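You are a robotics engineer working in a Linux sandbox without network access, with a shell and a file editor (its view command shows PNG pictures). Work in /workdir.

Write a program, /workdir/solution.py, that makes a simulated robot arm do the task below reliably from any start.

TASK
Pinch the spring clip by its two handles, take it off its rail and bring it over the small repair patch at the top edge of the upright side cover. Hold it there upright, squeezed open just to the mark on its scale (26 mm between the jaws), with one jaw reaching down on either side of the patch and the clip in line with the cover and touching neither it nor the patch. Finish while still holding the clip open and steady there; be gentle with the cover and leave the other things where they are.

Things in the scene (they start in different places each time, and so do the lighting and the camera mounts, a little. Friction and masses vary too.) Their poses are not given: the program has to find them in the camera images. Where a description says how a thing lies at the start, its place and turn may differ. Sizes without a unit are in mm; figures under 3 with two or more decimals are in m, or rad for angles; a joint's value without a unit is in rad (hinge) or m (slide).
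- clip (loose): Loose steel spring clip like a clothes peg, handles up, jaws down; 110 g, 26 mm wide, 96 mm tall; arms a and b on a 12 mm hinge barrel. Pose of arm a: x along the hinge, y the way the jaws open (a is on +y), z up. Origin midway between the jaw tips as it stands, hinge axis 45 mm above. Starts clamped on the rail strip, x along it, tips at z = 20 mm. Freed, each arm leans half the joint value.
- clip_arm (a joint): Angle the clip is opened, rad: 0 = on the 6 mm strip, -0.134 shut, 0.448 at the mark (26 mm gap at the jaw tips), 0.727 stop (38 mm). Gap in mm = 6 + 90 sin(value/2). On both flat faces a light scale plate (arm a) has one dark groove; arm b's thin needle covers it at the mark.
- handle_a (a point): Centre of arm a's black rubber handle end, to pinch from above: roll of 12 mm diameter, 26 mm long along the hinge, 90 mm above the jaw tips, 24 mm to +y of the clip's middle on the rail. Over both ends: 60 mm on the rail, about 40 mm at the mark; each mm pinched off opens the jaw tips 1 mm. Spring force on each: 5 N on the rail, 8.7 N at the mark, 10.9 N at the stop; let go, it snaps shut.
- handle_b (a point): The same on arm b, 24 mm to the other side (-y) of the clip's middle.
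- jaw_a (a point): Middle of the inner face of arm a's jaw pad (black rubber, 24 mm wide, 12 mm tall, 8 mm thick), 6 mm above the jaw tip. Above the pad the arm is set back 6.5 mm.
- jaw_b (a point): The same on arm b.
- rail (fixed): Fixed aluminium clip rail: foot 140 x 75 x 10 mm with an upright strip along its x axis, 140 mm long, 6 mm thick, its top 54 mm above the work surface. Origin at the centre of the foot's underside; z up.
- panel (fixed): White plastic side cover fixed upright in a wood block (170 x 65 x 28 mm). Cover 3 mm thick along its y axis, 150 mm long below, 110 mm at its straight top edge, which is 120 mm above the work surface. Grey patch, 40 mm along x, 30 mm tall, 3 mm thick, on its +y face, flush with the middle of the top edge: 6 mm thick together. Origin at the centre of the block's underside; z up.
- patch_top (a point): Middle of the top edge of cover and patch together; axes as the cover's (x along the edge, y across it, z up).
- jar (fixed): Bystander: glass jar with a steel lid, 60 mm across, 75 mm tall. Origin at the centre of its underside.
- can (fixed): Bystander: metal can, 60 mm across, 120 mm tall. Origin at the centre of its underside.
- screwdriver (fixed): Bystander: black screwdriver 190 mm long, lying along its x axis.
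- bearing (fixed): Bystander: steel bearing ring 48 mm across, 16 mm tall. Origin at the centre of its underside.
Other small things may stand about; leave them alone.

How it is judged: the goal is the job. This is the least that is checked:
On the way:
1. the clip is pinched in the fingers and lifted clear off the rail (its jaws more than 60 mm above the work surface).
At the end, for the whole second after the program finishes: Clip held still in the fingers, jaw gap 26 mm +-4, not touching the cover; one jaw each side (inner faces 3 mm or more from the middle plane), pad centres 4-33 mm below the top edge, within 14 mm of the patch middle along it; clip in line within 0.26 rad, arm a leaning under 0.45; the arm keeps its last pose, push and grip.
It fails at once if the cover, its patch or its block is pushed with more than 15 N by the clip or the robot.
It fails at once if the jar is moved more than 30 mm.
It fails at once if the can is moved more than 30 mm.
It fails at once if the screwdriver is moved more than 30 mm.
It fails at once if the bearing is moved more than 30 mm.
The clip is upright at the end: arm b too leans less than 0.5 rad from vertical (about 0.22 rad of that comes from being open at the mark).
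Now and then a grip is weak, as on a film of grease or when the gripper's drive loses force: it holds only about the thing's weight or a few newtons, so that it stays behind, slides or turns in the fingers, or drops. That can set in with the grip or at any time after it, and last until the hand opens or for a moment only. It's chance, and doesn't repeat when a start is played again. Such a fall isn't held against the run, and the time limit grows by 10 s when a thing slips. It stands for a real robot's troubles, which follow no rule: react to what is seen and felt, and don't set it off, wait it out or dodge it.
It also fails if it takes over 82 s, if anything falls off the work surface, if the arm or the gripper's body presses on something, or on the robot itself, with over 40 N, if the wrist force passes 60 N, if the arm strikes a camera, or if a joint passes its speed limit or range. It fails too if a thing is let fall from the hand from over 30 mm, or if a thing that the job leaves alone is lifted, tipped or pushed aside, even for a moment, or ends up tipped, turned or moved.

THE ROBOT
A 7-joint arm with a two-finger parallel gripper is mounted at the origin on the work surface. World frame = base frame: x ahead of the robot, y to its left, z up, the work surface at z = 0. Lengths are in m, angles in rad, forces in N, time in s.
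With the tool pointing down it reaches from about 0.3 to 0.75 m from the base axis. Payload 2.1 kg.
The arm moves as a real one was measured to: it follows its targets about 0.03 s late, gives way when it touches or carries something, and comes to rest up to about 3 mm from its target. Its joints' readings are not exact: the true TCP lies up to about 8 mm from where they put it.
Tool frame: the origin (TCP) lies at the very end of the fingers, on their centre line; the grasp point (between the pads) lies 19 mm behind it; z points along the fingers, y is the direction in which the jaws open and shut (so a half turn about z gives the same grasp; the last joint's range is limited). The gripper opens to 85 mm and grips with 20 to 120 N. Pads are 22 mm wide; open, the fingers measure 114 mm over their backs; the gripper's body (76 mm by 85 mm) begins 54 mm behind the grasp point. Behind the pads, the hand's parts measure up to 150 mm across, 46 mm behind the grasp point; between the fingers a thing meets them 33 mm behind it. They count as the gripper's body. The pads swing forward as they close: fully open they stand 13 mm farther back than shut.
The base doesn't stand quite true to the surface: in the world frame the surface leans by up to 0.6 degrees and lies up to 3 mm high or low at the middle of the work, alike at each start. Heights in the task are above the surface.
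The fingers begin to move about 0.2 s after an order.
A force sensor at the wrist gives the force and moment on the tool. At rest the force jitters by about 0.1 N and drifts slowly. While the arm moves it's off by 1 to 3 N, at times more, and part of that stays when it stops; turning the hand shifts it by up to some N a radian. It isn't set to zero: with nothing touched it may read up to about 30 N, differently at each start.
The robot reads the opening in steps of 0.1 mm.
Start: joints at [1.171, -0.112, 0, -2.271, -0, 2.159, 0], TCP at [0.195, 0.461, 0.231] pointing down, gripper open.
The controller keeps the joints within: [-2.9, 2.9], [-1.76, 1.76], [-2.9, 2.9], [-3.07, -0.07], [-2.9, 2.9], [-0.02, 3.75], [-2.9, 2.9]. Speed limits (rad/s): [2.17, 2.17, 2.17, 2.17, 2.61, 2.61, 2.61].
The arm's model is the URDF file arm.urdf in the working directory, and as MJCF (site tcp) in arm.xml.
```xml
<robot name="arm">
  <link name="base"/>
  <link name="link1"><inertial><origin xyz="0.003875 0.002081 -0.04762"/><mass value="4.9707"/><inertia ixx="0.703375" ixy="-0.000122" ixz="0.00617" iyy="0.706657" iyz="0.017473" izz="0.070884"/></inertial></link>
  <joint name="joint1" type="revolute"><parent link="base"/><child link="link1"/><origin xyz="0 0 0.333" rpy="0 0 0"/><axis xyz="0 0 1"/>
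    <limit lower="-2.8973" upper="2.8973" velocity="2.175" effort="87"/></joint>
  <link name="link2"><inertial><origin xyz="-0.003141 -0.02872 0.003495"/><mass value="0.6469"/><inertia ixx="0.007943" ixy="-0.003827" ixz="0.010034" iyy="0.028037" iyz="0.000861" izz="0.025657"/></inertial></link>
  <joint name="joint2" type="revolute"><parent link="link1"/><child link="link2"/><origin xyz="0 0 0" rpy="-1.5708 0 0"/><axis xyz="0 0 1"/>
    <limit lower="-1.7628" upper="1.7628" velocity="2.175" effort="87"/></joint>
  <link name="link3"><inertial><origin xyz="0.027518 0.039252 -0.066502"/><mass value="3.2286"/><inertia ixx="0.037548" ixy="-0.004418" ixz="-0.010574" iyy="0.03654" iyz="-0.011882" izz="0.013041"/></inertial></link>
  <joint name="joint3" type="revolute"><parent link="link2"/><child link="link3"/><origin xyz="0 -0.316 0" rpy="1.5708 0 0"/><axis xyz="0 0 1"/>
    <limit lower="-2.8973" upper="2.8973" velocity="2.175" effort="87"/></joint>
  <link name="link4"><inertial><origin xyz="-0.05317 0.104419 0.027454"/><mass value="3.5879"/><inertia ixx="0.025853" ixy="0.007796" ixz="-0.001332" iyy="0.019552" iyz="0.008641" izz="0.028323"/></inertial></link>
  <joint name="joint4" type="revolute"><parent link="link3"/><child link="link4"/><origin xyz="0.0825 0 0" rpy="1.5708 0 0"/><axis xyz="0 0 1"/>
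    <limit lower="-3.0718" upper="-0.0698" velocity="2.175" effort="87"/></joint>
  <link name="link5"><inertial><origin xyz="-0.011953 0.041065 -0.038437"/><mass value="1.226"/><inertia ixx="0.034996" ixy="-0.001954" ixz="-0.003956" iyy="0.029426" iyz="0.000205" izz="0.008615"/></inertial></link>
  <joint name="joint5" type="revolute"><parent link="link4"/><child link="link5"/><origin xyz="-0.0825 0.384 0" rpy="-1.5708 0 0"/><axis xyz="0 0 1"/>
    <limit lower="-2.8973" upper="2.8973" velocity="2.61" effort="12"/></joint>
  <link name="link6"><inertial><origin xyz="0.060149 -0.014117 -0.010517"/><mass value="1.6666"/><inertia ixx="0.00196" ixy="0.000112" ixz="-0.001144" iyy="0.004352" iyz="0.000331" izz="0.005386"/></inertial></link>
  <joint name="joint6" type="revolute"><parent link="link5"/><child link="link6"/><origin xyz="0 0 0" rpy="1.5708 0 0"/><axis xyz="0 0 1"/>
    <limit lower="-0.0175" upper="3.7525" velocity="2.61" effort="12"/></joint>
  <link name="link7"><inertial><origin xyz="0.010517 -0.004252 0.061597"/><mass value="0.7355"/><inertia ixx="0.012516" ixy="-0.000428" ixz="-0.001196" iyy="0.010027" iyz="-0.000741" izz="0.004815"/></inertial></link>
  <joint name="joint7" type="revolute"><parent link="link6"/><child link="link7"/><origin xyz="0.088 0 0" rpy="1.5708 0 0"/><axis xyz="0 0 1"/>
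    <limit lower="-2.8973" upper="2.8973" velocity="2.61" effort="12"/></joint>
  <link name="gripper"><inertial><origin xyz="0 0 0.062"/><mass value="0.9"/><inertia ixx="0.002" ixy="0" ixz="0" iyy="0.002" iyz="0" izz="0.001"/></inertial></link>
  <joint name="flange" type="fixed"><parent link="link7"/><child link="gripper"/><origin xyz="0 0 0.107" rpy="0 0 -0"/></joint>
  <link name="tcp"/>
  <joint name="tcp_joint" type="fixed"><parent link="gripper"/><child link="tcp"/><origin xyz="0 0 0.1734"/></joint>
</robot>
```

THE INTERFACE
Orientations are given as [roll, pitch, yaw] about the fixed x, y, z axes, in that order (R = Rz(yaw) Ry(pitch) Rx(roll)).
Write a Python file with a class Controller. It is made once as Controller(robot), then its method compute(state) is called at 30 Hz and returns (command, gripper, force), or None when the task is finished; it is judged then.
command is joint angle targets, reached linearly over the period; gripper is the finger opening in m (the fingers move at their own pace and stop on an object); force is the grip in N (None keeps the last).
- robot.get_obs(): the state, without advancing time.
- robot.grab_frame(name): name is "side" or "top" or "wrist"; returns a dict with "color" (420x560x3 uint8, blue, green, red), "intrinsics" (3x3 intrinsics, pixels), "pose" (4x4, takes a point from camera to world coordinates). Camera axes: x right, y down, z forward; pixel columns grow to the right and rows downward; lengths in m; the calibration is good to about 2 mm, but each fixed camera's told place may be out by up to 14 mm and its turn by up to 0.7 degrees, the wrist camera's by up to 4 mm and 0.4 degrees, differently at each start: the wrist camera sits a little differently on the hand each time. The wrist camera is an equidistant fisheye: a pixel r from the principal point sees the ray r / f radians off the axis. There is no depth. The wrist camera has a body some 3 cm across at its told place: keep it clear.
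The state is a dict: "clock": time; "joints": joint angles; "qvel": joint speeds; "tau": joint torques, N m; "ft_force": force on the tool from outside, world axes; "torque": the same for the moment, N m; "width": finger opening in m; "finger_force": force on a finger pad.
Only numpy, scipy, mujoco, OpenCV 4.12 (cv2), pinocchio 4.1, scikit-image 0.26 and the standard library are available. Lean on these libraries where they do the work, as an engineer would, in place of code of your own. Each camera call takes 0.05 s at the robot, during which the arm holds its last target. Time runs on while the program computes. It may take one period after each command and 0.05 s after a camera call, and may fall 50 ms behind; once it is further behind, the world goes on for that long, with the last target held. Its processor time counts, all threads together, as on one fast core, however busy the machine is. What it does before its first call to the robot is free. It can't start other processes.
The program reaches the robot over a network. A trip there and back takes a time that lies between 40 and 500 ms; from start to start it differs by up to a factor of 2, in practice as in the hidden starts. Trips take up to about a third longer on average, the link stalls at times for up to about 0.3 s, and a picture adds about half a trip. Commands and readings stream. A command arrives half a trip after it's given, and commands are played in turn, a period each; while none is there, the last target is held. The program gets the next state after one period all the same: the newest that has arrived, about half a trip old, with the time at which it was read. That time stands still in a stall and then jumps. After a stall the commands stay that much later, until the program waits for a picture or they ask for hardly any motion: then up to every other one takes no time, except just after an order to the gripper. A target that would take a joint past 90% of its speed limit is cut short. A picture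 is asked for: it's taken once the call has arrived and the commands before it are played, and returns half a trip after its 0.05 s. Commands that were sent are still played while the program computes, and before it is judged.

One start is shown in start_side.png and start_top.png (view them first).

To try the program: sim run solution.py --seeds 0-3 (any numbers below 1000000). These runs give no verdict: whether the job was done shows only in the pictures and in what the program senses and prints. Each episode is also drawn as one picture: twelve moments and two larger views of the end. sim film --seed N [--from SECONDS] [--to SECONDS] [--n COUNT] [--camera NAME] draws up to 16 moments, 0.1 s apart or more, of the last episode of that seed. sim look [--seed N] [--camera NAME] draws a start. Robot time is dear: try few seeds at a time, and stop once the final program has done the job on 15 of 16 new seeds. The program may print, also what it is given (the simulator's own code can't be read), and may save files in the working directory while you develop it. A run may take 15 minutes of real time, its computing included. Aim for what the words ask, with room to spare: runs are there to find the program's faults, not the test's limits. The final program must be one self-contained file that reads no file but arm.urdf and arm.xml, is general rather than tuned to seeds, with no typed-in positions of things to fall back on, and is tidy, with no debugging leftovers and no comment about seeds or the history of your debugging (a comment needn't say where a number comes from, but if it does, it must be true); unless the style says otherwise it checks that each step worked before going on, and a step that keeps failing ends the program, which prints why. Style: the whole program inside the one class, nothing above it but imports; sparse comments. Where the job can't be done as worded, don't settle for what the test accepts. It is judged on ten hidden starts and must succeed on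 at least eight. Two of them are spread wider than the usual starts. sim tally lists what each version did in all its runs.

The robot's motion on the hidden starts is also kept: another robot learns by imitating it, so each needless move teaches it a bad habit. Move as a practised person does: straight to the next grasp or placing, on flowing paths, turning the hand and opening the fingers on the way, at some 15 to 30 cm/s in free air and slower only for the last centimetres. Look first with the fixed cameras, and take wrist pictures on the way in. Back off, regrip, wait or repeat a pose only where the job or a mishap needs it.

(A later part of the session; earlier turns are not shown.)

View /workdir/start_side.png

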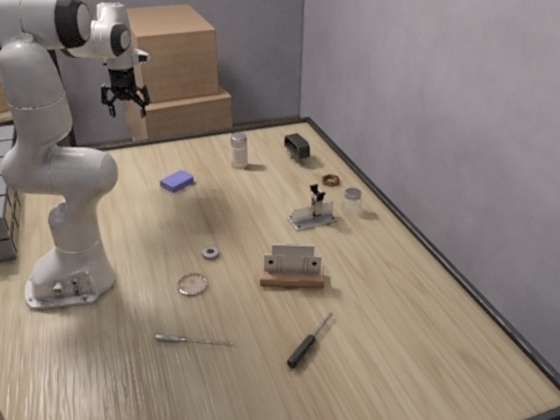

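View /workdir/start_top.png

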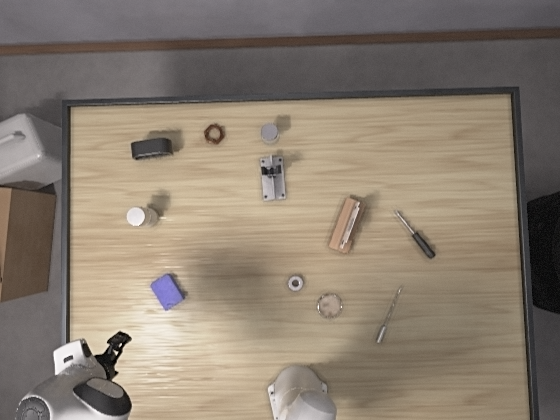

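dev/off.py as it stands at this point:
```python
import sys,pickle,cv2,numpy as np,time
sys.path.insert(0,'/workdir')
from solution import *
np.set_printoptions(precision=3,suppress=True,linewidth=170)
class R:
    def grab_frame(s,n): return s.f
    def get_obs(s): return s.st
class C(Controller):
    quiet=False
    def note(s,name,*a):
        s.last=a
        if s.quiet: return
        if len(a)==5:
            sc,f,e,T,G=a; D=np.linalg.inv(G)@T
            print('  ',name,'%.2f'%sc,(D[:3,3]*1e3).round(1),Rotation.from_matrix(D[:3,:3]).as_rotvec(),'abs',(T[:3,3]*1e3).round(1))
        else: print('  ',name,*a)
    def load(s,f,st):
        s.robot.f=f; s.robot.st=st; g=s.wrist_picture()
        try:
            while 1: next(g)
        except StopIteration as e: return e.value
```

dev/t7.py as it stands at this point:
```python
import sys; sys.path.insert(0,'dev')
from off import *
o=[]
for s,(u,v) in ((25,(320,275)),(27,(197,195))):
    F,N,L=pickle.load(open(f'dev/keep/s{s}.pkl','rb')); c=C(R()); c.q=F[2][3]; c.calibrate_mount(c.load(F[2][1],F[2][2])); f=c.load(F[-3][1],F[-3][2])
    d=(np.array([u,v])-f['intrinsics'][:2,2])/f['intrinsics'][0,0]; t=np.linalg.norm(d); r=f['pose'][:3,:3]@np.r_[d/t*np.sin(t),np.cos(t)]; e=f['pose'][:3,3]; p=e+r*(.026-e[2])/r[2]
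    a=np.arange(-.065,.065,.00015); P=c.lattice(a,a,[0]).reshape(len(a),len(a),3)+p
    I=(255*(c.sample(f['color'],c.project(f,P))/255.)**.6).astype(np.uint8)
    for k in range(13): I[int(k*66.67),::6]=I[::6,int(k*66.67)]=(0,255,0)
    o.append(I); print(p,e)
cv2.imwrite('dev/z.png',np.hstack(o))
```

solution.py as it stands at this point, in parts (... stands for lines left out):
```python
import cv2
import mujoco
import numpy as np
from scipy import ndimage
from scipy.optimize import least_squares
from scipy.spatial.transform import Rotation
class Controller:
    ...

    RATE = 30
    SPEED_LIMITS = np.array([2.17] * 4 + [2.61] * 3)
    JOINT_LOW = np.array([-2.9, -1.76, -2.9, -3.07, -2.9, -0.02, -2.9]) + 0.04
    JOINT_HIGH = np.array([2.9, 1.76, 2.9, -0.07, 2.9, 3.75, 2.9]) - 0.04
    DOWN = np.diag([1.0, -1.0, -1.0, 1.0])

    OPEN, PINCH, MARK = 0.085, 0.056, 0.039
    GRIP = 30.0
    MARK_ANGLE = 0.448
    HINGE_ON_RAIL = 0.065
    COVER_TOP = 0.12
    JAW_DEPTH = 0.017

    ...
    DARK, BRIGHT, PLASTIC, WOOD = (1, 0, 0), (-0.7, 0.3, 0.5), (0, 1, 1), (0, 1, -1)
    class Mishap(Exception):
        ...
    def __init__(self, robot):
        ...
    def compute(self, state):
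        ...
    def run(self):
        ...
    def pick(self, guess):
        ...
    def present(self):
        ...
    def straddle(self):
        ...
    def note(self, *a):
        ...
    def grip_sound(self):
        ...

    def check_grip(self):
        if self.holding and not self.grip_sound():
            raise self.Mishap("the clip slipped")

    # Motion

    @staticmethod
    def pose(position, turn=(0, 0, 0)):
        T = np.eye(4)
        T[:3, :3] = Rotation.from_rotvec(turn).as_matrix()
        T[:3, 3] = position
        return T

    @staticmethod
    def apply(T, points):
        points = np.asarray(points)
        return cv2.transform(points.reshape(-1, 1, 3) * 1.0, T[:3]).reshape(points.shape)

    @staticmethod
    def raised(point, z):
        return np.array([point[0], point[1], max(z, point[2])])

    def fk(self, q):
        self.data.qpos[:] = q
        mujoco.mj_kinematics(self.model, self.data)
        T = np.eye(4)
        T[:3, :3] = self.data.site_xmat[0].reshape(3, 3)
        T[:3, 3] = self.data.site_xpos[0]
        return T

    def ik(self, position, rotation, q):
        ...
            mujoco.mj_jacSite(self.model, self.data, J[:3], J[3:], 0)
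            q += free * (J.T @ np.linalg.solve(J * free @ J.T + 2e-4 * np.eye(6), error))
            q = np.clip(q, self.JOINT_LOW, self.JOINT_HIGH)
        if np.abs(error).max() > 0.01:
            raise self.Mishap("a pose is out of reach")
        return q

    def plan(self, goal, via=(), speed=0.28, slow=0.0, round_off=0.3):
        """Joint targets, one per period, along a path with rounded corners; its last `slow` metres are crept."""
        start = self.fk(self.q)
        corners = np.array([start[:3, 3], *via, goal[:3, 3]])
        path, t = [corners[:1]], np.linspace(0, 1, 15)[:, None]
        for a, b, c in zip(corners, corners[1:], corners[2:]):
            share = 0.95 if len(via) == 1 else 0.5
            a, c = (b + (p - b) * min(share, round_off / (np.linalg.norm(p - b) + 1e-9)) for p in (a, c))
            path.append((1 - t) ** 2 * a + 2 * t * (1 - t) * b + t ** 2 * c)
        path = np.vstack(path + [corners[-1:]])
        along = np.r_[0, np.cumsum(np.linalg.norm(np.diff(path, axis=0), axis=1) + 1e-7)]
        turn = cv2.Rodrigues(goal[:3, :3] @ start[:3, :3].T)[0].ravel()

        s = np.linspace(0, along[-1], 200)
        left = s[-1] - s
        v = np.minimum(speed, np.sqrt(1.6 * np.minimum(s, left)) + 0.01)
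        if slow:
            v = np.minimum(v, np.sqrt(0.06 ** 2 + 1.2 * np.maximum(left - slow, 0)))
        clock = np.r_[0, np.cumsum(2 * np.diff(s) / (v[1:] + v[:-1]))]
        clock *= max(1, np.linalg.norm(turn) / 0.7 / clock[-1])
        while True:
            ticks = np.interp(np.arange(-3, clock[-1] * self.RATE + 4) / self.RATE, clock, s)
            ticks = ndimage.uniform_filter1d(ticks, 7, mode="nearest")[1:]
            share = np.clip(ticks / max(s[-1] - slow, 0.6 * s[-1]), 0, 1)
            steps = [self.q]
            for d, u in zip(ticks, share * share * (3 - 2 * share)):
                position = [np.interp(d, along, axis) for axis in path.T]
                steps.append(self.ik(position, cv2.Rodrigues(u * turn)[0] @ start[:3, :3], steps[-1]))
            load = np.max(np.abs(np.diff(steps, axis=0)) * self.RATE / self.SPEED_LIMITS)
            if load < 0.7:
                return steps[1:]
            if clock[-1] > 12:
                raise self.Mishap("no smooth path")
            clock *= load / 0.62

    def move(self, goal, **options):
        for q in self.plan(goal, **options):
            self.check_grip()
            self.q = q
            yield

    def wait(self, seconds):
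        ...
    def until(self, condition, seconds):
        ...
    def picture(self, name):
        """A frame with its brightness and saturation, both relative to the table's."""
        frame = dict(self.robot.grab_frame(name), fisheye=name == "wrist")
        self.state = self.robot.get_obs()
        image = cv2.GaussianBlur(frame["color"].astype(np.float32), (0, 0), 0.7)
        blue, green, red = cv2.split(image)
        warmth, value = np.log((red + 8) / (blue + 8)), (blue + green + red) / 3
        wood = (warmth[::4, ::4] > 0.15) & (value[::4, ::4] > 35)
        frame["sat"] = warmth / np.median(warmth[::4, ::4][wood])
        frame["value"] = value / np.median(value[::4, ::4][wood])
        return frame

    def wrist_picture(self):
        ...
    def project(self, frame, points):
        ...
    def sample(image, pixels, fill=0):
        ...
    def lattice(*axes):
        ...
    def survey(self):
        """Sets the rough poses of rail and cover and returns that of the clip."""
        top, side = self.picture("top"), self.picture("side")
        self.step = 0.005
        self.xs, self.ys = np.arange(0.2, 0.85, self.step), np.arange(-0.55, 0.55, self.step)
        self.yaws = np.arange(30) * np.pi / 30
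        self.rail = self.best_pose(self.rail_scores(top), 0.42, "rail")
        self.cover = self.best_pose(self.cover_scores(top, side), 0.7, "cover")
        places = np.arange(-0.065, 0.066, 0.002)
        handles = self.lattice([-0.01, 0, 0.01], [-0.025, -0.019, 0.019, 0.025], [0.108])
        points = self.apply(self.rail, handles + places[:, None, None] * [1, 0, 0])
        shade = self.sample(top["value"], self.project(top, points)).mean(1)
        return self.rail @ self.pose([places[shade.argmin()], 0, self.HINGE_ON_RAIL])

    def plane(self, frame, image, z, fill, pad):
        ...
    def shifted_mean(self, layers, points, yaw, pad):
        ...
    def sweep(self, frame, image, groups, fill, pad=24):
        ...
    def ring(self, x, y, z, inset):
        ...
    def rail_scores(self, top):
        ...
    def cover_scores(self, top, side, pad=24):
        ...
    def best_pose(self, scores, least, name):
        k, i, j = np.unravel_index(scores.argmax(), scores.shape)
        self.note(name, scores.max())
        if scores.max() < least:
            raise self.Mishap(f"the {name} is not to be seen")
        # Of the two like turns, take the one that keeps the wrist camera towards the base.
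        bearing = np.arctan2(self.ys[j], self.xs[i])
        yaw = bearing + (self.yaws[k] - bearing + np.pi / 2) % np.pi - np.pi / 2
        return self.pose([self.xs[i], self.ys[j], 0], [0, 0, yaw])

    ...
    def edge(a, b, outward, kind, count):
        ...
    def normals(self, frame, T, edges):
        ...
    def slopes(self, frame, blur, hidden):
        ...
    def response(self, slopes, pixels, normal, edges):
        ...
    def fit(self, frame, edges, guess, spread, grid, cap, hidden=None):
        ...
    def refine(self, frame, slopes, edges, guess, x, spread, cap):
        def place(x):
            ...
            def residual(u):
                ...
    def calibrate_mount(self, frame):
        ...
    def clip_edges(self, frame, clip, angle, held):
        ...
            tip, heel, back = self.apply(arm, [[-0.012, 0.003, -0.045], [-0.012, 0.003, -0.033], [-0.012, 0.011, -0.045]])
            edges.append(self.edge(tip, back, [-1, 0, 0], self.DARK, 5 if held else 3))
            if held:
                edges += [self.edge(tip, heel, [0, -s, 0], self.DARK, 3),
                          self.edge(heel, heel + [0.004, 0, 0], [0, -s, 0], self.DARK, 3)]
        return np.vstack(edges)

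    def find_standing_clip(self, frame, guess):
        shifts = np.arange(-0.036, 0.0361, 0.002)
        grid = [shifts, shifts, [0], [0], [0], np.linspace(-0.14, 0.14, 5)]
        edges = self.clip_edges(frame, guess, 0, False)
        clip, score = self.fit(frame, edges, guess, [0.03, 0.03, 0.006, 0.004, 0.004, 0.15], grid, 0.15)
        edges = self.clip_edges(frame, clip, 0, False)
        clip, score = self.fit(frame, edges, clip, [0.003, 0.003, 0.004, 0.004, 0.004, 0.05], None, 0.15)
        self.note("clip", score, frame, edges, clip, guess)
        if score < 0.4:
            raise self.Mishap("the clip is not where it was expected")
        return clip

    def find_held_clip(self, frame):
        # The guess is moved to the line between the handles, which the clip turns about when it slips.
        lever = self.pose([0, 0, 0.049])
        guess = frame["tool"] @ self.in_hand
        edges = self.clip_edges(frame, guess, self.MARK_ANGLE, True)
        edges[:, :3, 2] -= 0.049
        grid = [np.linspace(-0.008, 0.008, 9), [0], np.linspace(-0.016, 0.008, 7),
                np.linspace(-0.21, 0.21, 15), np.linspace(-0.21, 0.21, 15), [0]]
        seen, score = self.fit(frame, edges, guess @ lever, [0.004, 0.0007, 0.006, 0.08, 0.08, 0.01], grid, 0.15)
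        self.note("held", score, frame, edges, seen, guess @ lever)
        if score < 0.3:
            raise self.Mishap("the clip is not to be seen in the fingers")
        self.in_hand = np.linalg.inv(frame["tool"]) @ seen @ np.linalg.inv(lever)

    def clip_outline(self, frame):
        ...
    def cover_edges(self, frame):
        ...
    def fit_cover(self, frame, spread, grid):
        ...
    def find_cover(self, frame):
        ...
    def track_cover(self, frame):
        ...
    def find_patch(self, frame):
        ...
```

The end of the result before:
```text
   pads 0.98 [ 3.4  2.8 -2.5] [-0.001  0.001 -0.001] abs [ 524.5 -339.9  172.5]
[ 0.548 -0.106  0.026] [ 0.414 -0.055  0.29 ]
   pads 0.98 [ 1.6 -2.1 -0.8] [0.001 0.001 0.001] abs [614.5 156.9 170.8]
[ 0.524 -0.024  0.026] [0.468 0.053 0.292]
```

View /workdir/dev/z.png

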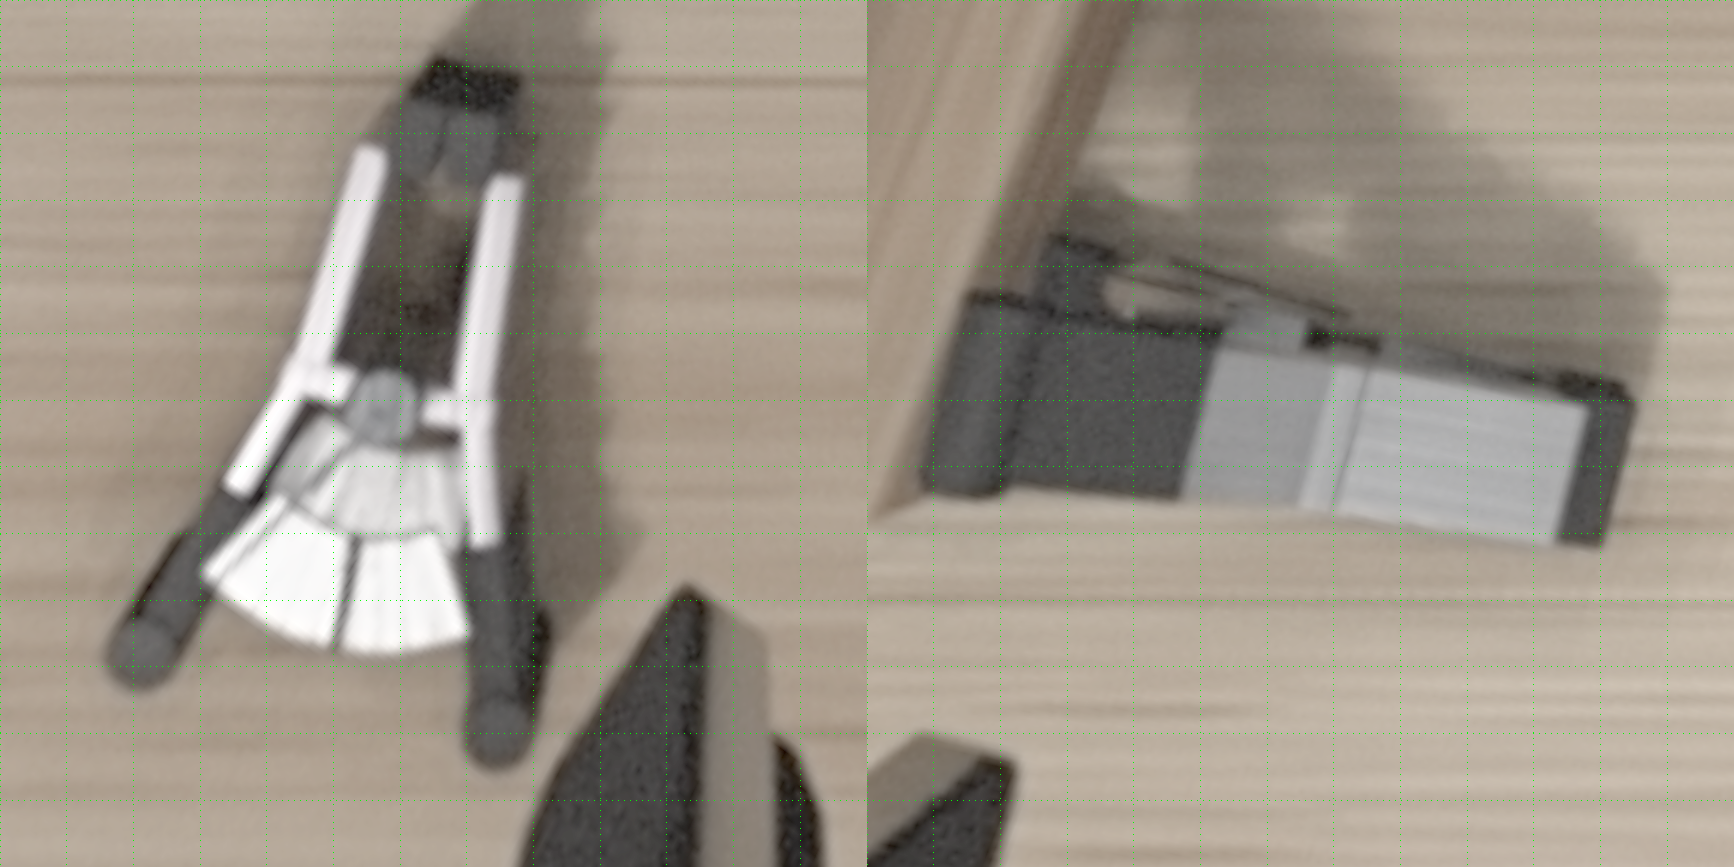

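```bash
cd /workdir; cp solution.py dev/v1.py; python - <<'E'
s=open('solution.py').read()
a=s.index("    OPEN, PINCH"); b=s.index("    # Motion")
s=s[:a]+'''    # Finger openings; over the handles the clip measures 38.8 mm at the mark.
    OPEN, PINCH, MARK, STOP = 0.085, 0.056, 0.0386, 0.024
    GRIP = 30.0
    MARK_ANGLE, SHUT_ANGLE = 0.448, -0.134
    HINGE_ON_TABLE, HINGE_ON_RAIL, HINGE_ON_COVER = 0.045, 0.065, 0.132
    COVER_TOP = 0.12
    JAW_DEPTH = 0.015
    CARRY_HEIGHT = 0.235

    # Weights of an edge's outward steps: brightness, size of the brightness step, saturation.
    DARK, BRIGHT, PLASTIC, WOOD = (1, 0, 0), (-0.7, 0.3, 0.5), (0, 1, 1), (0, 1, -1)

    class Mishap(Exception):
        pass

    class Askew(Mishap):
        pass

    def __init__(self, robot):
        cv2.setNumThreads(1)
        self.model = mujoco.MjModel.from_xml_path("arm.xml")
        self.data = mujoco.MjData(self.model)
        self.step = 0.005
        self.xs, self.ys = np.arange(0.2, 0.85, self.step), np.arange(-0.55, 0.55, self.step)
        self.yaws = np.arange(30) * np.pi / 30
        self.robot = robot
        self.script = self.run()
        self.state = self.q = self.home = None
        self.mount = self.told_mount = self.top = None
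        self.rail = self.cover = self.clip = self.last_stand = self.in_hand = None
        self.patch_side = 0
        self.width = self.OPEN
        self.holding = False

    def compute(self, state):
        self.state = state
        if self.q is None:
            self.q = np.array(state["joints"], float)
            self.home = self.fk(self.q)
        try:
            next(self.script)
        except StopIteration:
            return None
        return self.q.copy(), self.width, self.GRIP

    # The job

    def run(self):
        try:
            self.survey()
            for _ in range(6):
                try:
                    if not self.holding:
                        yield from self.pick()
                    yield from self.present()
                    print("Done: the clip is held open at the mark astride the patch.")
                    return
                except self.Mishap as mishap:
                    print("Mishap:", mishap)
                    yield from self.recover(mishap)
            print("Giving up: too many mishaps.")
        except self.Mishap as mishap:
            print("Giving up:", mishap)

    def pick(self):
        guess, self.clip = self.facing_base(self.clip), None
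        hover = guess @ self.pose([-0.008, 0, 0.105]) @ self.DOWN
        here = self.fk(self.q)[:3, 3]
        far = np.linalg.norm((here - hover[:3, 3])[:2]) > 0.05
        yield from self.move(hover, via=[self.raised(0.3 * here + 0.7 * hover[:3, 3], 0.21)] if far else [])
        frame = yield from self.wrist_picture()
        first = self.last_stand is None
        if first:
            self.calibrate_mount(frame)
        clip = self.last_stand = self.find_standing_clip(frame, guess, 0.004 if first else 0.1)
        if first:
            # What the top camera got wrong about the clip, it got wrong about the rest.
            for T in (self.rail, self.cover, self.top["pose"]):
                T[:3, 3] += clip[:3, 3] - guess[:3, 3]

        grasp = clip @ self.pose([0, 0, 0.024]) @ self.DOWN
        if not first and not self.room_for(grasp, self.OPEN):
            raise self.Mishap("there is no room for the fingers beside the clip")
        self.width = 0.08 if first else self.OPEN
        yield from self.move(grasp, via=[grasp[:3, 3] + 0.055 * clip[:3, 2]], slow=0.02)
        self.width = self.PINCH
        yield from self.wait(0.3)
        # Squeezing lengthens both clip and fingers, so the hand rises to keep the hinge off the strip.
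        steps = self.plan(self.pose(0.009 * clip[:3, 2]) @ grasp, speed=0.02)
        for i, q in enumerate(steps):
            self.q = q
            self.width = np.interp(i, [0, 0.7 * len(steps)], [self.PINCH, self.MARK])
            yield
        self.in_hand = self.pose([0, 0, 0.031]) @ self.DOWN
        if not (yield from self.until(self.grip_sound, 1.6)):
            self.clip = clip
            raise self.Mishap("the pinch did not open the clip")
        self.holding = True

    def present(self):
        # The cover is measured from beside it, where the clip hides none of it.
        here = self.fk(self.q)[:3, 3]
        aside = np.copysign(0.05, (here - self.cover[:3, 3]) @ self.cover[:3, 1])
        view = self.within_reach(self.cover @ self.pose([0.035, aside, 0.225]) @ self.DOWN)
        yield from self.move(view, via=[self.raised(here, self.CARRY_HEIGHT)], round_off=0.07)
        frame = yield from self.wrist_picture()
        self.find_held_clip(frame)
        self.find_cover(frame)
        self.find_patch(frame)
        goal = self.straddle()
        yield from self.move(goal, via=[self.raised(goal[:3, 3], view[2, 3])], round_off=0.025, slow=0.03)
        for _ in range(4):
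            frame = yield from self.wrist_picture()
            self.find_held_clip(frame)
            self.track_cover(frame)
            goal = self.straddle()
            error = np.linalg.inv(goal @ self.in_hand) @ frame["tool"] @ self.in_hand
            jaws = self.apply(error, [0, 0, -0.038]) + [0, 0, 0.038]
            self.note("error", jaws * 1000)
            if np.all(np.abs(jaws) < [0.005, 0.0025, 0.005]) and Rotation.from_matrix(error[:3, :3]).magnitude() < 0.08:
                yield from self.wait(0.1)
                self.check_grip()
                return
            yield from self.move(goal @ np.linalg.inv(frame["tool"]) @ self.fk(self.q), speed=0.04)
        raise self.Askew("the clip does not settle over the patch")

    def straddle(self):
        """Tool pose that puts the held clip upright astride the patch."""
        hinge = [0, 0.0015 * self.patch_side, self.COVER_TOP - self.JAW_DEPTH + 0.0375]
        return self.cover @ self.pose(hinge) @ np.linalg.inv(self.in_hand)

    def note(self, *a):
        pass

    def grip_sound(self):
        return abs(self.state["width"] - self.MARK) < 0.0015 and self.state["finger_force"] > 5

    def check_grip(self):
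        if self.holding and not self.grip_sound():
            raise self.Mishap("the grip gave way")

    # Recovery

    def recover(self, mishap):
        """Ends with the clip still soundly held, or with the hand empty and the clip standing somewhere known."""
        if self.holding:
            if self.grip_sound() and not isinstance(mishap, self.Askew):
                return
            self.holding = False
            clip = self.fk(self.q) @ self.in_hand
            from_cover = self.apply(np.linalg.inv(self.cover), clip[:3, 3])
            from_stand = clip[:3, 3] - self.last_stand[:3, 3]
            felt = self.state["finger_force"] > 0.3
            if np.all(np.abs(from_cover) < [0.05, 0.012, self.COVER_TOP + (0.04 if felt else 0.08)]):
                self.clip = self.cover @ self.pose([from_cover[0], 0, self.HINGE_ON_COVER])
            elif np.all(np.abs(from_stand) < ([0.01, 0.01, 0.025] if felt else 0.2)):
                self.clip = self.last_stand
            elif felt:
                yield from self.set_down()
        yield from self.let_go()
        if self.clip is None:
            yield from self.search()

    def let_go(self):
        if self.width < self.OPEN:
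            self.width = self.OPEN
            yield from self.wait(0.3)
            if not (yield from self.until(lambda: self.state["width"] > 0.08, 2.5)):
                raise self.Mishap("the fingers do not open")
        tool = self.fk(self.q)
        if tool[2, 3] < 0.17:
            back = tool[:3, 3] - 0.06 * tool[:3, 2]
            yield from self.move(self.pose(self.raised(back, 0.17) - tool[:3, 3]) @ tool, via=[back], round_off=0.02)

    def set_down(self):
        """Stands the held clip on the nearest clear piece of table."""
        tool = self.fk(self.q)
        clearance = ndimage.distance_transform_edt(self.heights() == 0).ravel() * self.step
        spots = self.lattice(self.xs, self.ys, [self.rail[2, 3] + self.HINGE_ON_TABLE + 0.003])
        spots = spots[(clearance > 0.075) & (np.abs(np.hypot(spots[:, 0], spots[:, 1]) - 0.54) < 0.13)]
        spots = spots[np.argsort(np.linalg.norm((spots - tool[:3, 3])[:, :2], axis=1))]
        across = (tool @ self.in_hand)[:3, 1]
        yaw = np.arctan2(-across[0], across[1])
        for spot in spots[:400:100]:
            for turn in (0, 0.6, -0.6, 1.2, -1.2, 1.8, -1.8):
                clip = self.pose(spot, [0, 0, yaw + turn])
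                goal = clip @ np.linalg.inv(self.in_hand)
                via = [self.raised(T[:3, 3], self.CARRY_HEIGHT) for T in (tool, goal)]
                steps = self.try_plan(goal, self.OPEN, via=via, round_off=0.05, slow=0.02, turn_aloft=True)
                if steps:
                    yield from self.follow(steps)
                    self.clip = clip
                    return
        raise self.Mishap("there is nowhere to stand the clip")

    def search(self):
        """Finds a lost clip by what has turned dark in the top view, and stands it up if it lies."""
        yield from self.move(self.home, via=[self.raised(self.fk(self.q)[:3, 3], 0.23)], round_off=0.05)
        now = self.picture("top")
        darker = np.clip(np.minimum(cv2.erode(self.top["value"], np.ones((3, 3))), 0.6) - now["value"], 0, 1)
        darker = self.plane(self.top, cv2.GaussianBlur(darker, (0, 0), 5), 0.03, 0, 0)
        self.note("darker", darker.max())
        place = self.lattice(self.xs, self.ys, [0])[darker.argmax()] if darker.max() > 0.015 else self.rail[:3, 3]
        for _ in range(3):
            above = self.pose([*place[:2], 0.19], [0, 0, np.arctan2(place[1], place[0])])
            yield from self.move(self.within_reach(above @ self.pose([0.03, 0, 0]) @ self.DOWN))
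            frame = yield from self.wrist_picture()
            if self.last_stand is None:
                self.calibrate_mount(frame)
            posture, clip = self.find_fallen_clip(frame, place)
            if posture == "standing":
                self.clip = clip
                return
            if posture == "flat":
                yield from self.stand_up(clip)
                return
            yield from self.topple(clip)
            place = clip[:3, 3]
        raise self.Mishap("the clip stays on its side")

    def topple(self, clip):
        """Tips a clip that lies on one arm over onto its flat face, where both handles can be reached."""
        here, sleeve = self.fk(self.q), self.apply(clip, [0, 0.02, 0.025])
        for way in (clip[:3, 0], -clip[:3, 0]):
            level = self.facing_base(self.pose([0, 0, 0], [0, 0, np.arctan2(way[0], -way[1])])) @ self.DOWN
            start, end = (self.pose(sleeve + d * way - [0, 0, 0.012]) @ level for d in (-0.04, 0.005))
            steps = self.try_plan(start, 0, via=[self.raised(start[:3, 3], here[2, 3])], round_off=0.05)
            if steps and self.room_for(end, 0):
                self.width = 0.0
                yield from self.follow(steps)
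                yield from self.move(end, speed=0.06)
                yield from self.move(self.pose([0, 0, 0.14]) @ end)
                self.width = self.OPEN
                return
        raise self.Mishap("there is no room to tip the clip over")

    def stand_up(self, clip):
        """Pinches a flat-lying clip with the hand aslant, so that the opposite slant stands it upright."""
        here = self.fk(self.q)
        for slant in (0.8, 0.55):
            grasp = clip @ self.pose([0.012, 0, 0.046], [0, np.pi / 2 - slant, 0]) @ self.DOWN @ self.pose([0, 0, 0.012])
            for grasp in sorted((grasp, grasp @ self.pose([0, 0, 0], [0, 0, np.pi])), key=lambda T: -T[:3, 0] @ here[:3, 0]):
                entry = grasp[:3, 3] - 0.07 * grasp[:3, 2]
                steps = self.try_plan(grasp, self.OPEN, via=[self.raised(entry, here[2, 3]), entry],
                                      round_off=0.03, slow=0.04, turn_aloft=True)
                if not steps:
                    continue
                yield from self.follow(steps)
                # Squeezed to its stop, the clip is held firmly enough not to swing.
                for self.width in np.linspace(0.066, self.STOP, 25):
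                    self.q = self.ik(grasp[:3, 3] - 0.009 * grasp[:3, 2] * (0.066 - self.width) / 0.042, grasp[:3, :3], self.q)
                    yield
                if not (yield from self.until(lambda: self.state["width"] < 0.032 and self.state["finger_force"] > 8, 2)):
                    raise self.Mishap("the lying clip could not be pinched")
                self.in_hand = np.linalg.inv(self.fk(self.q)) @ clip @ self.pose([0, 0, -0.007])
                yield from self.set_down()
                yield from self.let_go()
                return
        raise self.Mishap("there is no room to pinch the lying clip")

    def heights(self):
        """A cautious height map of the table without the clip; wide things count as tall as the can."""
        foreign = (np.abs(self.top["sat"] - 1.15) > 0.5) | (self.top["value"] < 0.35)
        foreign = self.plane(self.top, np.float32(foreign), 0.02, 1, 0) > 0.5
        heights = np.where(ndimage.binary_opening(foreign, iterations=4), 0.12, 0.025 * foreign)
        cells = self.lattice(self.xs, self.ys, [0]).reshape(*heights.shape, 3)
        for T, x, y, z in ((self.rail, 0.095, 0.065, 0), (self.rail, 0.075, 0.042, 0.012), (self.rail, 0.075, 0.008, 0.056),
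                           (self.cover, 0.09, 0.037, 0.03), (self.cover, 0.08, 0.008, self.COVER_TOP)):
            heights[np.all(np.abs(self.apply(np.linalg.inv(T), cells)[..., :2]) < [x, y], -1)] = z
        return ndimage.maximum_filter(heights, 3)

    def room_for(self, tool, width):
        pads, links, body = width / 2 + 0.015, width / 2 + 0.033, np.linspace(-0.045, 0.045, 7)
        hand = np.vstack([self.lattice([-0.011, 0.011], [-pads, -width / 2, width / 2, pads], [-0.013, -0.035]),
                          self.lattice([-0.02, 0.02], np.linspace(-links, links, 11), [-0.065]),
                          self.lattice(body, body, np.linspace(-0.075, -0.26, 12)),
                          self.lattice([-0.09, -0.06], [-0.02, 0, 0.02], [-0.125, -0.16])])
        points = self.apply(tool, hand)
        cells = (points[:, :2] - [self.xs[0], self.ys[0]]) / self.step
        floor = ndimage.map_coordinates(self.heights(), cells.T, order=0) + self.rail[2, 3]
        return np.all(points[:, 2] > floor + 0.002)

    def try_plan(self, goal, width, **options):
        try:
            return self.room_for(goal, width) and self.plan(goal, **options)
        except self.Mishap:
            return None

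'''+s[b:]

s=s.replace('''    def fk(self, q):''','''    @staticmethod
    def within_reach(tool):
        tool[:2, 3] *= min(1, 0.755 / np.hypot(*tool[:2, 3]))
        return tool

    def facing_base(self, T):
        """The pose set level and, of its two like turns, in the one that keeps the wrist camera towards the base."""
        bearing, yaw = np.arctan2(T[1, 3], T[0, 3]), np.arctan2(T[1, 0], T[0, 0])
        return self.pose(T[:3, 3], [0, 0, bearing + (yaw - bearing + np.pi / 2) % np.pi - np.pi / 2])

    def fk(self, q):''')
s=s.replace('''level = self.facing_base(self.pose([0, 0, 0], [0, 0, np.arctan2(way[0], -way[1])])) @ self.DOWN
            start, end = (self.pose(sleeve + d * way - [0, 0, 0.012]) @ level for d in (-0.04, 0.005))''','''level = self.facing_base(self.pose(sleeve - [0, 0, 0.012], [0, 0, np.arctan2(way[0], -way[1])]))
            start, end = (self.pose(d * way) @ level @ self.DOWN for d in (-0.04, 0.005))''')
s=s.replace('''        # Of the two like turns, take the one that keeps the wrist camera towards the base.
        bearing = np.arctan2(self.ys[j], self.xs[i])
        yaw = bearing + (self.yaws[k] - bearing + np.pi / 2) % np.pi - np.pi / 2
        return self.pose([self.xs[i], self.ys[j], 0], [0, 0, yaw])
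''','''        return self.facing_base(self.pose([self.xs[i], self.ys[j], 0], [0, 0, self.yaws[k]]))
''')
s=s.replace("slow=0.0, round_off=0.3):","slow=0.0, round_off=0.3, turn_aloft=False):")
s=s.replace('''        clock *= max(1, np.linalg.norm(turn) / 0.7 / clock[-1])
''','''        turning = [0, max(s[-1] - slow, 0.6 * s[-1])]
        if turn_aloft:
            legs = np.linalg.norm(np.diff(corners, axis=0), axis=1)
            turning = [0.5 * legs[0], max(s[-1] - 0.7 * legs[-1], 0.5 * legs[0] + 0.01)]
        clock *= max(1, np.linalg.norm(turn) / 1.0 / np.ptp(np.interp(turning, s, clock)))
''')
s=s.replace("share = np.clip(ticks / max(s[-1] - slow, 0.6 * s[-1]), 0, 1)","share = np.interp(ticks, turning, [0, 1])")
s=s.replace('''        for q in self.plan(goal, **options):
            self.check_grip()
            self.q = q
            yield
''','''        yield from self.follow(self.plan(goal, **options))

    def follow(self, steps):
        """Plays the joint targets, braking along them if the grip gives way."""
        for i, q in enumerate(steps):
            if self.holding and not self.grip_sound():
                for k in i - 1 + np.cumsum(np.linspace(0.9, 0.1, 7)):
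                    self.q = np.array([np.interp(k, np.arange(len(steps)), joint) for joint in np.transpose(steps)])
                    yield
                raise self.Mishap("the grip gave way")
            self.q = q
            yield
''')
s=s.replace('''        """Sets the rough poses of rail and cover and returns that of the clip."""
        top, side = self.picture("top"), self.picture("side")
        self.step = 0.005
        self.xs, self.ys = np.arange(0.2, 0.85, self.step), np.arange(-0.55, 0.55, self.step)
        self.yaws = np.arange(30) * np.pi / 30
''','''        """Rough poses of rail, cover and clip."""
        self.top = top = self.picture("top")
        side = self.picture("side")
''')
s=s.replace("return self.rail @ self.pose([places[shade.argmin()], 0, self.HINGE_ON_RAIL])","self.clip = self.rail @ self.pose([places[shade.argmin()], 0, self.HINGE_ON_RAIL])")
s=s.replace('''        self.state = self.robot.get_obs()
''','''        frame["pose"] = np.array(frame["pose"], float)
        self.state = self.robot.get_obs()
''')
a=s.index("    def find_standing_clip"); b=s.index("    def find_held_clip")
s=s[:a]+'''    def find_standing_clip(self, frame, guess, lean):
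        """lean: how far from upright the clip may be expected to stand."""
        angle = self.SHUT_ANGLE if guess[2, 3] - self.rail[2, 3] < self.HINGE_ON_TABLE + 0.008 else 0
        shifts = np.arange(-0.04, 0.0401, 0.002)
        grid = [shifts, shifts, [0], [0], [0], np.linspace(-0.14, 0.14, 5)]
        edges = self.clip_edges(frame, guess, angle, False)
        clip, _ = self.fit(frame, edges, guess, [0.03, 0.03, 0.006, 0.004, 0.004, 0.15], grid, 0.15)
        grid = [np.linspace(-0.015, 0.015, 31), [0], [-0.004, 0, 0.004], [0], np.linspace(-3, 3, 21) * lean, [0]]
        edges = self.clip_edges(frame, clip, angle, False)
        clip, score = self.fit(frame, edges, clip, [0.003 + lean / 20, 0.003, 0.004, 0.004, lean, 0.05],
                               grid if lean > 0.01 else None, 0.15)
        self.note("clip", score, frame, edges, clip, guess)
        if score < 0.55:
            raise self.Mishap("the clip is not where it was expected")
        return clip

'''+s[b:]
s=s.replace('''        if score < 0.3:
            raise self.Mishap("the clip is not to be seen in the fingers")
''','''        if score < 0.5:
            raise self.Askew("the clip has shifted too far in the fingers")
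''')
s+='''
    # Recognising a fallen clip

    def clip_parts(self):
        """Convex pieces of the shut clip, as (corner points, whether black)."""
        circle = np.column_stack([np.cos(np.arange(12) * np.pi / 6), np.sin(np.arange(12) * np.pi / 6)])
        sections = [((24, 45) + 5.5 * circle, True), ([(12, 18), (21, 16), (28, 44), (20, 46)], True),
                    ([(3, -45), (11, -45), (11, -33), (3, -33)], True),
                    ([(9.5, -41), (14.5, -41), (14.5, 0), (9.5, 0)], False),
                    ([(9.5, 0), (14.5, 0), (19, 17), (14, 18)], False), ([(0, -4), (11, -4), (14, 31), (0, 34)], False)]
        parts = []
        for s in (-1, 1):
            arm = self.pose([0, 0, 0], [s * self.SHUT_ANGLE / 2, 0, 0]) @ np.diag([1, s, 1, 1])
            parts += [(self.apply(arm, [(x, y, z) for y, z in section for x in (-12.5, 12.5)]) / 1000, black)
                      for section, black in sections]
        return parts

    def match_clip(self, frame, cues, parts, clip, size=90, reach=75):
        """Slides a drawing of the clip over the picture; returns the best score and the pose shifted there."""
        centre, ahead, left = self.project(frame, clip[:3, 3] + np.eye(3, 3, -1) * 0.001)
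        drawing = np.zeros((2 * size, 2 * size), np.uint8)
        eye = self.apply(np.linalg.inv(clip), frame["pose"][:3, 3])
        for points, black in sorted(parts, key=lambda part: -np.linalg.norm(part[0].mean(0) - eye)):
            pixels = self.project(frame, self.apply(clip, points)) - centre + size
            cv2.fillConvexPoly(drawing, cv2.convexHull(np.int32(np.rint(pixels))), 2 if black else 1)
        black, body = drawing == 2, drawing > 0
        halo = (cv2.dilate(drawing, np.ones((13, 13))) > 0) & ~body
        kernel = np.dstack([black / black.sum(), body / body.sum() - halo / halo.sum()]).astype(np.float32)
        window = np.dstack([cv2.getRectSubPix(cue, (2 * (size + reach),) * 2, tuple(centre - 0.5)) for cue in cues])
        _, score, _, best = cv2.minMaxLoc(cv2.matchTemplate(window, kernel, cv2.TM_CCORR))
        shift = np.linalg.solve(np.column_stack([ahead - centre, left - centre]), np.subtract(best, reach)) / 1000
        return score, self.pose([*shift, 0]) @ clip

    def find_fallen_clip(self, frame, place):
        dark = np.clip((0.55 - frame["value"]) / 0.25, 0, 1)
        cues = dark, np.maximum(dark, np.clip((0.8 - frame["sat"]) / 0.4, 0, 1))
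        parts, found = self.clip_parts(), []
        postures = [("standing", self.HINGE_ON_TABLE, [0, 0, 0], np.pi), ("standing", self.HINGE_ON_COVER, [0, 0, 0], np.pi),
                    ("flat", 0.013, [0, -np.pi / 2, 0], 2 * np.pi), ("side", 0.021, [np.pi / 2 - 0.26, 0, 0], 2 * np.pi)]
        for posture, z, lie, span in postures:
            rest = self.pose([0, 0, 0], lie)
            poses = [self.pose([*place[:2], self.rail[2, 3] + z], [0, 0, yaw]) @ rest for yaw in np.arange(0, span, np.pi / 12)]
            score, clip = max((self.match_clip(frame, cues, parts, T) for T in poses), key=lambda m: m[0])
            for turn in (0.07, 0.02):
                poses = [self.pose(clip[:3, 3], [0, 0, k * turn]) @ self.pose(-clip[:3, 3]) @ clip for k in range(-2, 3)]
                score, clip = max((self.match_clip(frame, cues, parts, T, reach=10) for T in poses), key=lambda m: m[0])
            found.append((score, posture, clip))
        score, posture, clip = max(found, key=lambda f: f[0])
        self.note("fallen", [(round(f[0], 2), f[1]) for f in found], clip[:3].ravel())
        if score < 1.0:
            raise self.Mishap("the clip is lost")
        on_rail = np.all(np.abs(self.apply(np.linalg.inv(self.rail), clip[:3, 3])[:2]) < [0.08, 0.025])
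        if posture == "standing" and on_rail:
            clip[2, 3] = self.rail[2, 3] + self.HINGE_ON_RAIL
        return posture, clip
'''
open('solution.py','w').write(s)
E
cat > dev/t8.py <<'E'
import sys; sys.path.insert(0,'dev')
from off import *
o=[]
for s in (24,25,26,27):
    F,N,L=pickle.load(open(f'dev/keep/s{s}.pkl','rb')); c=C(R()); it=iter(F)
    def gf(n):
        a=next(it); c.robot.st=a[2]; return a[1]
    c.robot.grab_frame=gf; c.q=F[0][3]; c.survey(); del c.robot.grab_frame
    c.q=F[2][3]; f=c.load(F[2][1],F[2][2]); c.calibrate_mount(f); cl=c.find_standing_clip(f,c.clip,.004); c.find_standing_clip(f,c.clip,.1)
    for T in (c.rail,c.cover,c.top['pose']): T[:3,3]+=cl[:3,3]-c.clip[:3,3]
    r=[]
    for k in (-4,-3):
        f=c.load(F[k][1],F[k][2]); place={25:[.55,-.1],27:[.53,-.03]}.get(s,f['tool'][:2,3]); t=time.process_time()
        try: po,cl=c.find_fallen_clip(f,np.array(place))
        except c.Mishap as m: print(m); r.append(f['color']); continue
        print(s,po,time.process_time()-t); I=f['color'].copy()
        for P,b in c.clip_parts(): cv2.polylines(I,[cv2.convexHull(np.int32(np.rint(c.project(f,c.apply(cl,P)))))],1,(0,255,0) if b else (0,0,255))
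        r.append(I)
        if po=='standing': 
            try: c.find_standing_clip(f,cl if cl[:3,0]@f['tool'][:3,0]>0 else cl@c.pose([0,0,0],[0,0,np.pi]),.1)
            except c.Mishap as m: print(m)
    H=cv2.resize(np.uint8(np.sqrt(c.heights()/.12)*255)[::-1,::-1],(560,420),interpolation=0); r.append(cv2.cvtColor(H,cv2.COLOR_GRAY2BGR)); o.append(np.hstack(r))
cv2.imwrite('dev/z.png',np.vstack(o))
E
python dev/t8.py
```

View /workdir/dev/z.png

```text
   rail 0.6724343
   cover 0.9911895
   pads 0.97 [-1.8  3.9 -1.3] [-0.     0.001 -0.001] abs [504.7 259.6 171.3]
   clip 0.95 [ 21.6 -15.6  -2.4] [-0.001 -0.008 -0.032] abs [534.7 244.6  62.6]
   clip 0.95 [ 21.7 -15.6  -2.2] [-0.001 -0.015 -0.032] abs [534.8 244.6  62.8]
   fallen [(1.51, 'standing'), (0.75, 'standing'), (0.77, 'flat'), (1.16, 'side')] [-0.982 -0.191  0.     0.495  0.191 -0.982  0.    -0.022  0.     0.     1.     0.043]
24 standing 5.108859718000001
   clip 0.98 [-0.8 -0.1 -0.4] [-0.    -0.014  0.033] abs [494.1 -21.4  42.2]
   fallen [(1.52, 'standing'), (0.81, 'standing'), (0.85, 'flat'), (1.19, 'side')] [-0.982 -0.191  0.     0.495  0.191 -0.982  0.    -0.022  0.     0.     1.     0.043]
24 standing 4.9482344959999995
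   clip 0.99 [-1.8 -0.   1.5] [ 0.    -0.023  0.032] abs [493.4 -22.1  44. ]
   rail 0.6730354
   cover 1.6710535
   pads 0.98 [ 3.4  2.8 -2.5] [-0.001  0.001 -0.001] abs [ 524.5 -339.9  172.5]
   clip 0.94 [15.2 -1.7 -0.2] [-0.001 -0.013  0.03 ] abs [ 541.1 -350.6   64.8]
   clip 0.95 [15.3 -1.7  0.2] [-0.    -0.021  0.029] abs [ 541.2 -350.6   65.2]
   fallen [(1.44, 'standing'), (1.26, 'standing'), (1.29, 'flat'), (1.33, 'side')] [ 0.22  -0.976  0.     0.644  0.976  0.22   0.    -0.082  0.     0.     1.     0.045]
25 standing 4.961556191000003
   clip 0.42 [ -2.6 -39.   11.9] [ 0.005  0.031 -0.203] abs [606.3 -71.3  56.7]
the clip is not where it was expected
   fallen [(1.27, 'standing'), (1.29, 'standing'), (1.28, 'flat'), (1.21, 'side')] [ 0.822 -0.569  0.     0.556  0.569  0.822  0.    -0.066  0.     0.     1.     0.132]
25 standing 4.663204939
   clip 0.31 [-13.   7.  -0.] [ 0.026 -0.243  0.211] abs [541.1 -68.1 131.8]
the clip is not where it was expected
   rail 0.6790357
   cover 1.1999774
   pads 0.95 [ 3.9  1.1 -3. ] [0.001 0.001 0.001] abs [ 533.6 -131.5  173. ]
   clip 0.91 [ 15.1 -23.6   0.8] [-0.002 -0.008  0.068] abs [ 561.5 -141.3   65.8]
   clip 0.92 [ 15.6 -23.5   0.9] [-0.001 -0.021  0.069] abs [ 561.9 -141.1   65.9]
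   fallen [(1.53, 'standing'), (0.74, 'standing'), (0.88, 'flat'), (1.18, 'side')] [ 0.829 -0.559  0.     0.54   0.559  0.829  0.     0.047  0.     0.     1.     0.046]
26 standing 4.713609174000002
   clip 0.98 [ 0.2 -0.2 -2.2] [-0.    -0.031 -0.001] abs [540.4  46.5  43.6]
   fallen [(1.52, 'standing'), (0.7, 'standing'), (0.81, 'flat'), (1.16, 'side')] [ 0.829 -0.559  0.     0.54   0.559  0.829  0.     0.045  0.     0.     1.     0.046]
26 standing 4.975931549000002
   clip 0.98 [-0.9 -0.1 -1.1] [ 0.    -0.022 -0.001] abs [539.4  45.   44.7]
   rail 0.6454908
   cover 1.5548525
   pads 0.98 [ 1.6 -2.1 -0.8] [0.001 0.001 0.001] abs [614.5 156.9 170.8]
   clip 0.94 [ 3.3  5.7 -1. ] [ 0.    -0.01  -0.037] abs [624.7 158.4  64. ]
   clip 0.94 [ 3.5  5.6 -0.8] [-0.    -0.017 -0.036] abs [624.9 158.3  64.2]
   fallen [(1.14, 'standing'), (1.28, 'standing'), (0.9, 'flat'), (1.68, 'side')] [ 0.961  0.071 -0.269  0.521 -0.278  0.247 -0.928 -0.021  0.     0.966  0.257  0.02 ]
27 side 5.1255070869999955
   fallen [(1.32, 'standing'), (1.37, 'standing'), (0.89, 'flat'), (1.66, 'side')] [ 0.955  0.076 -0.287  0.52  -0.297  0.245 -0.923 -0.023  0.     0.966  0.257  0.02 ]
27 side 4.974266565000001
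```

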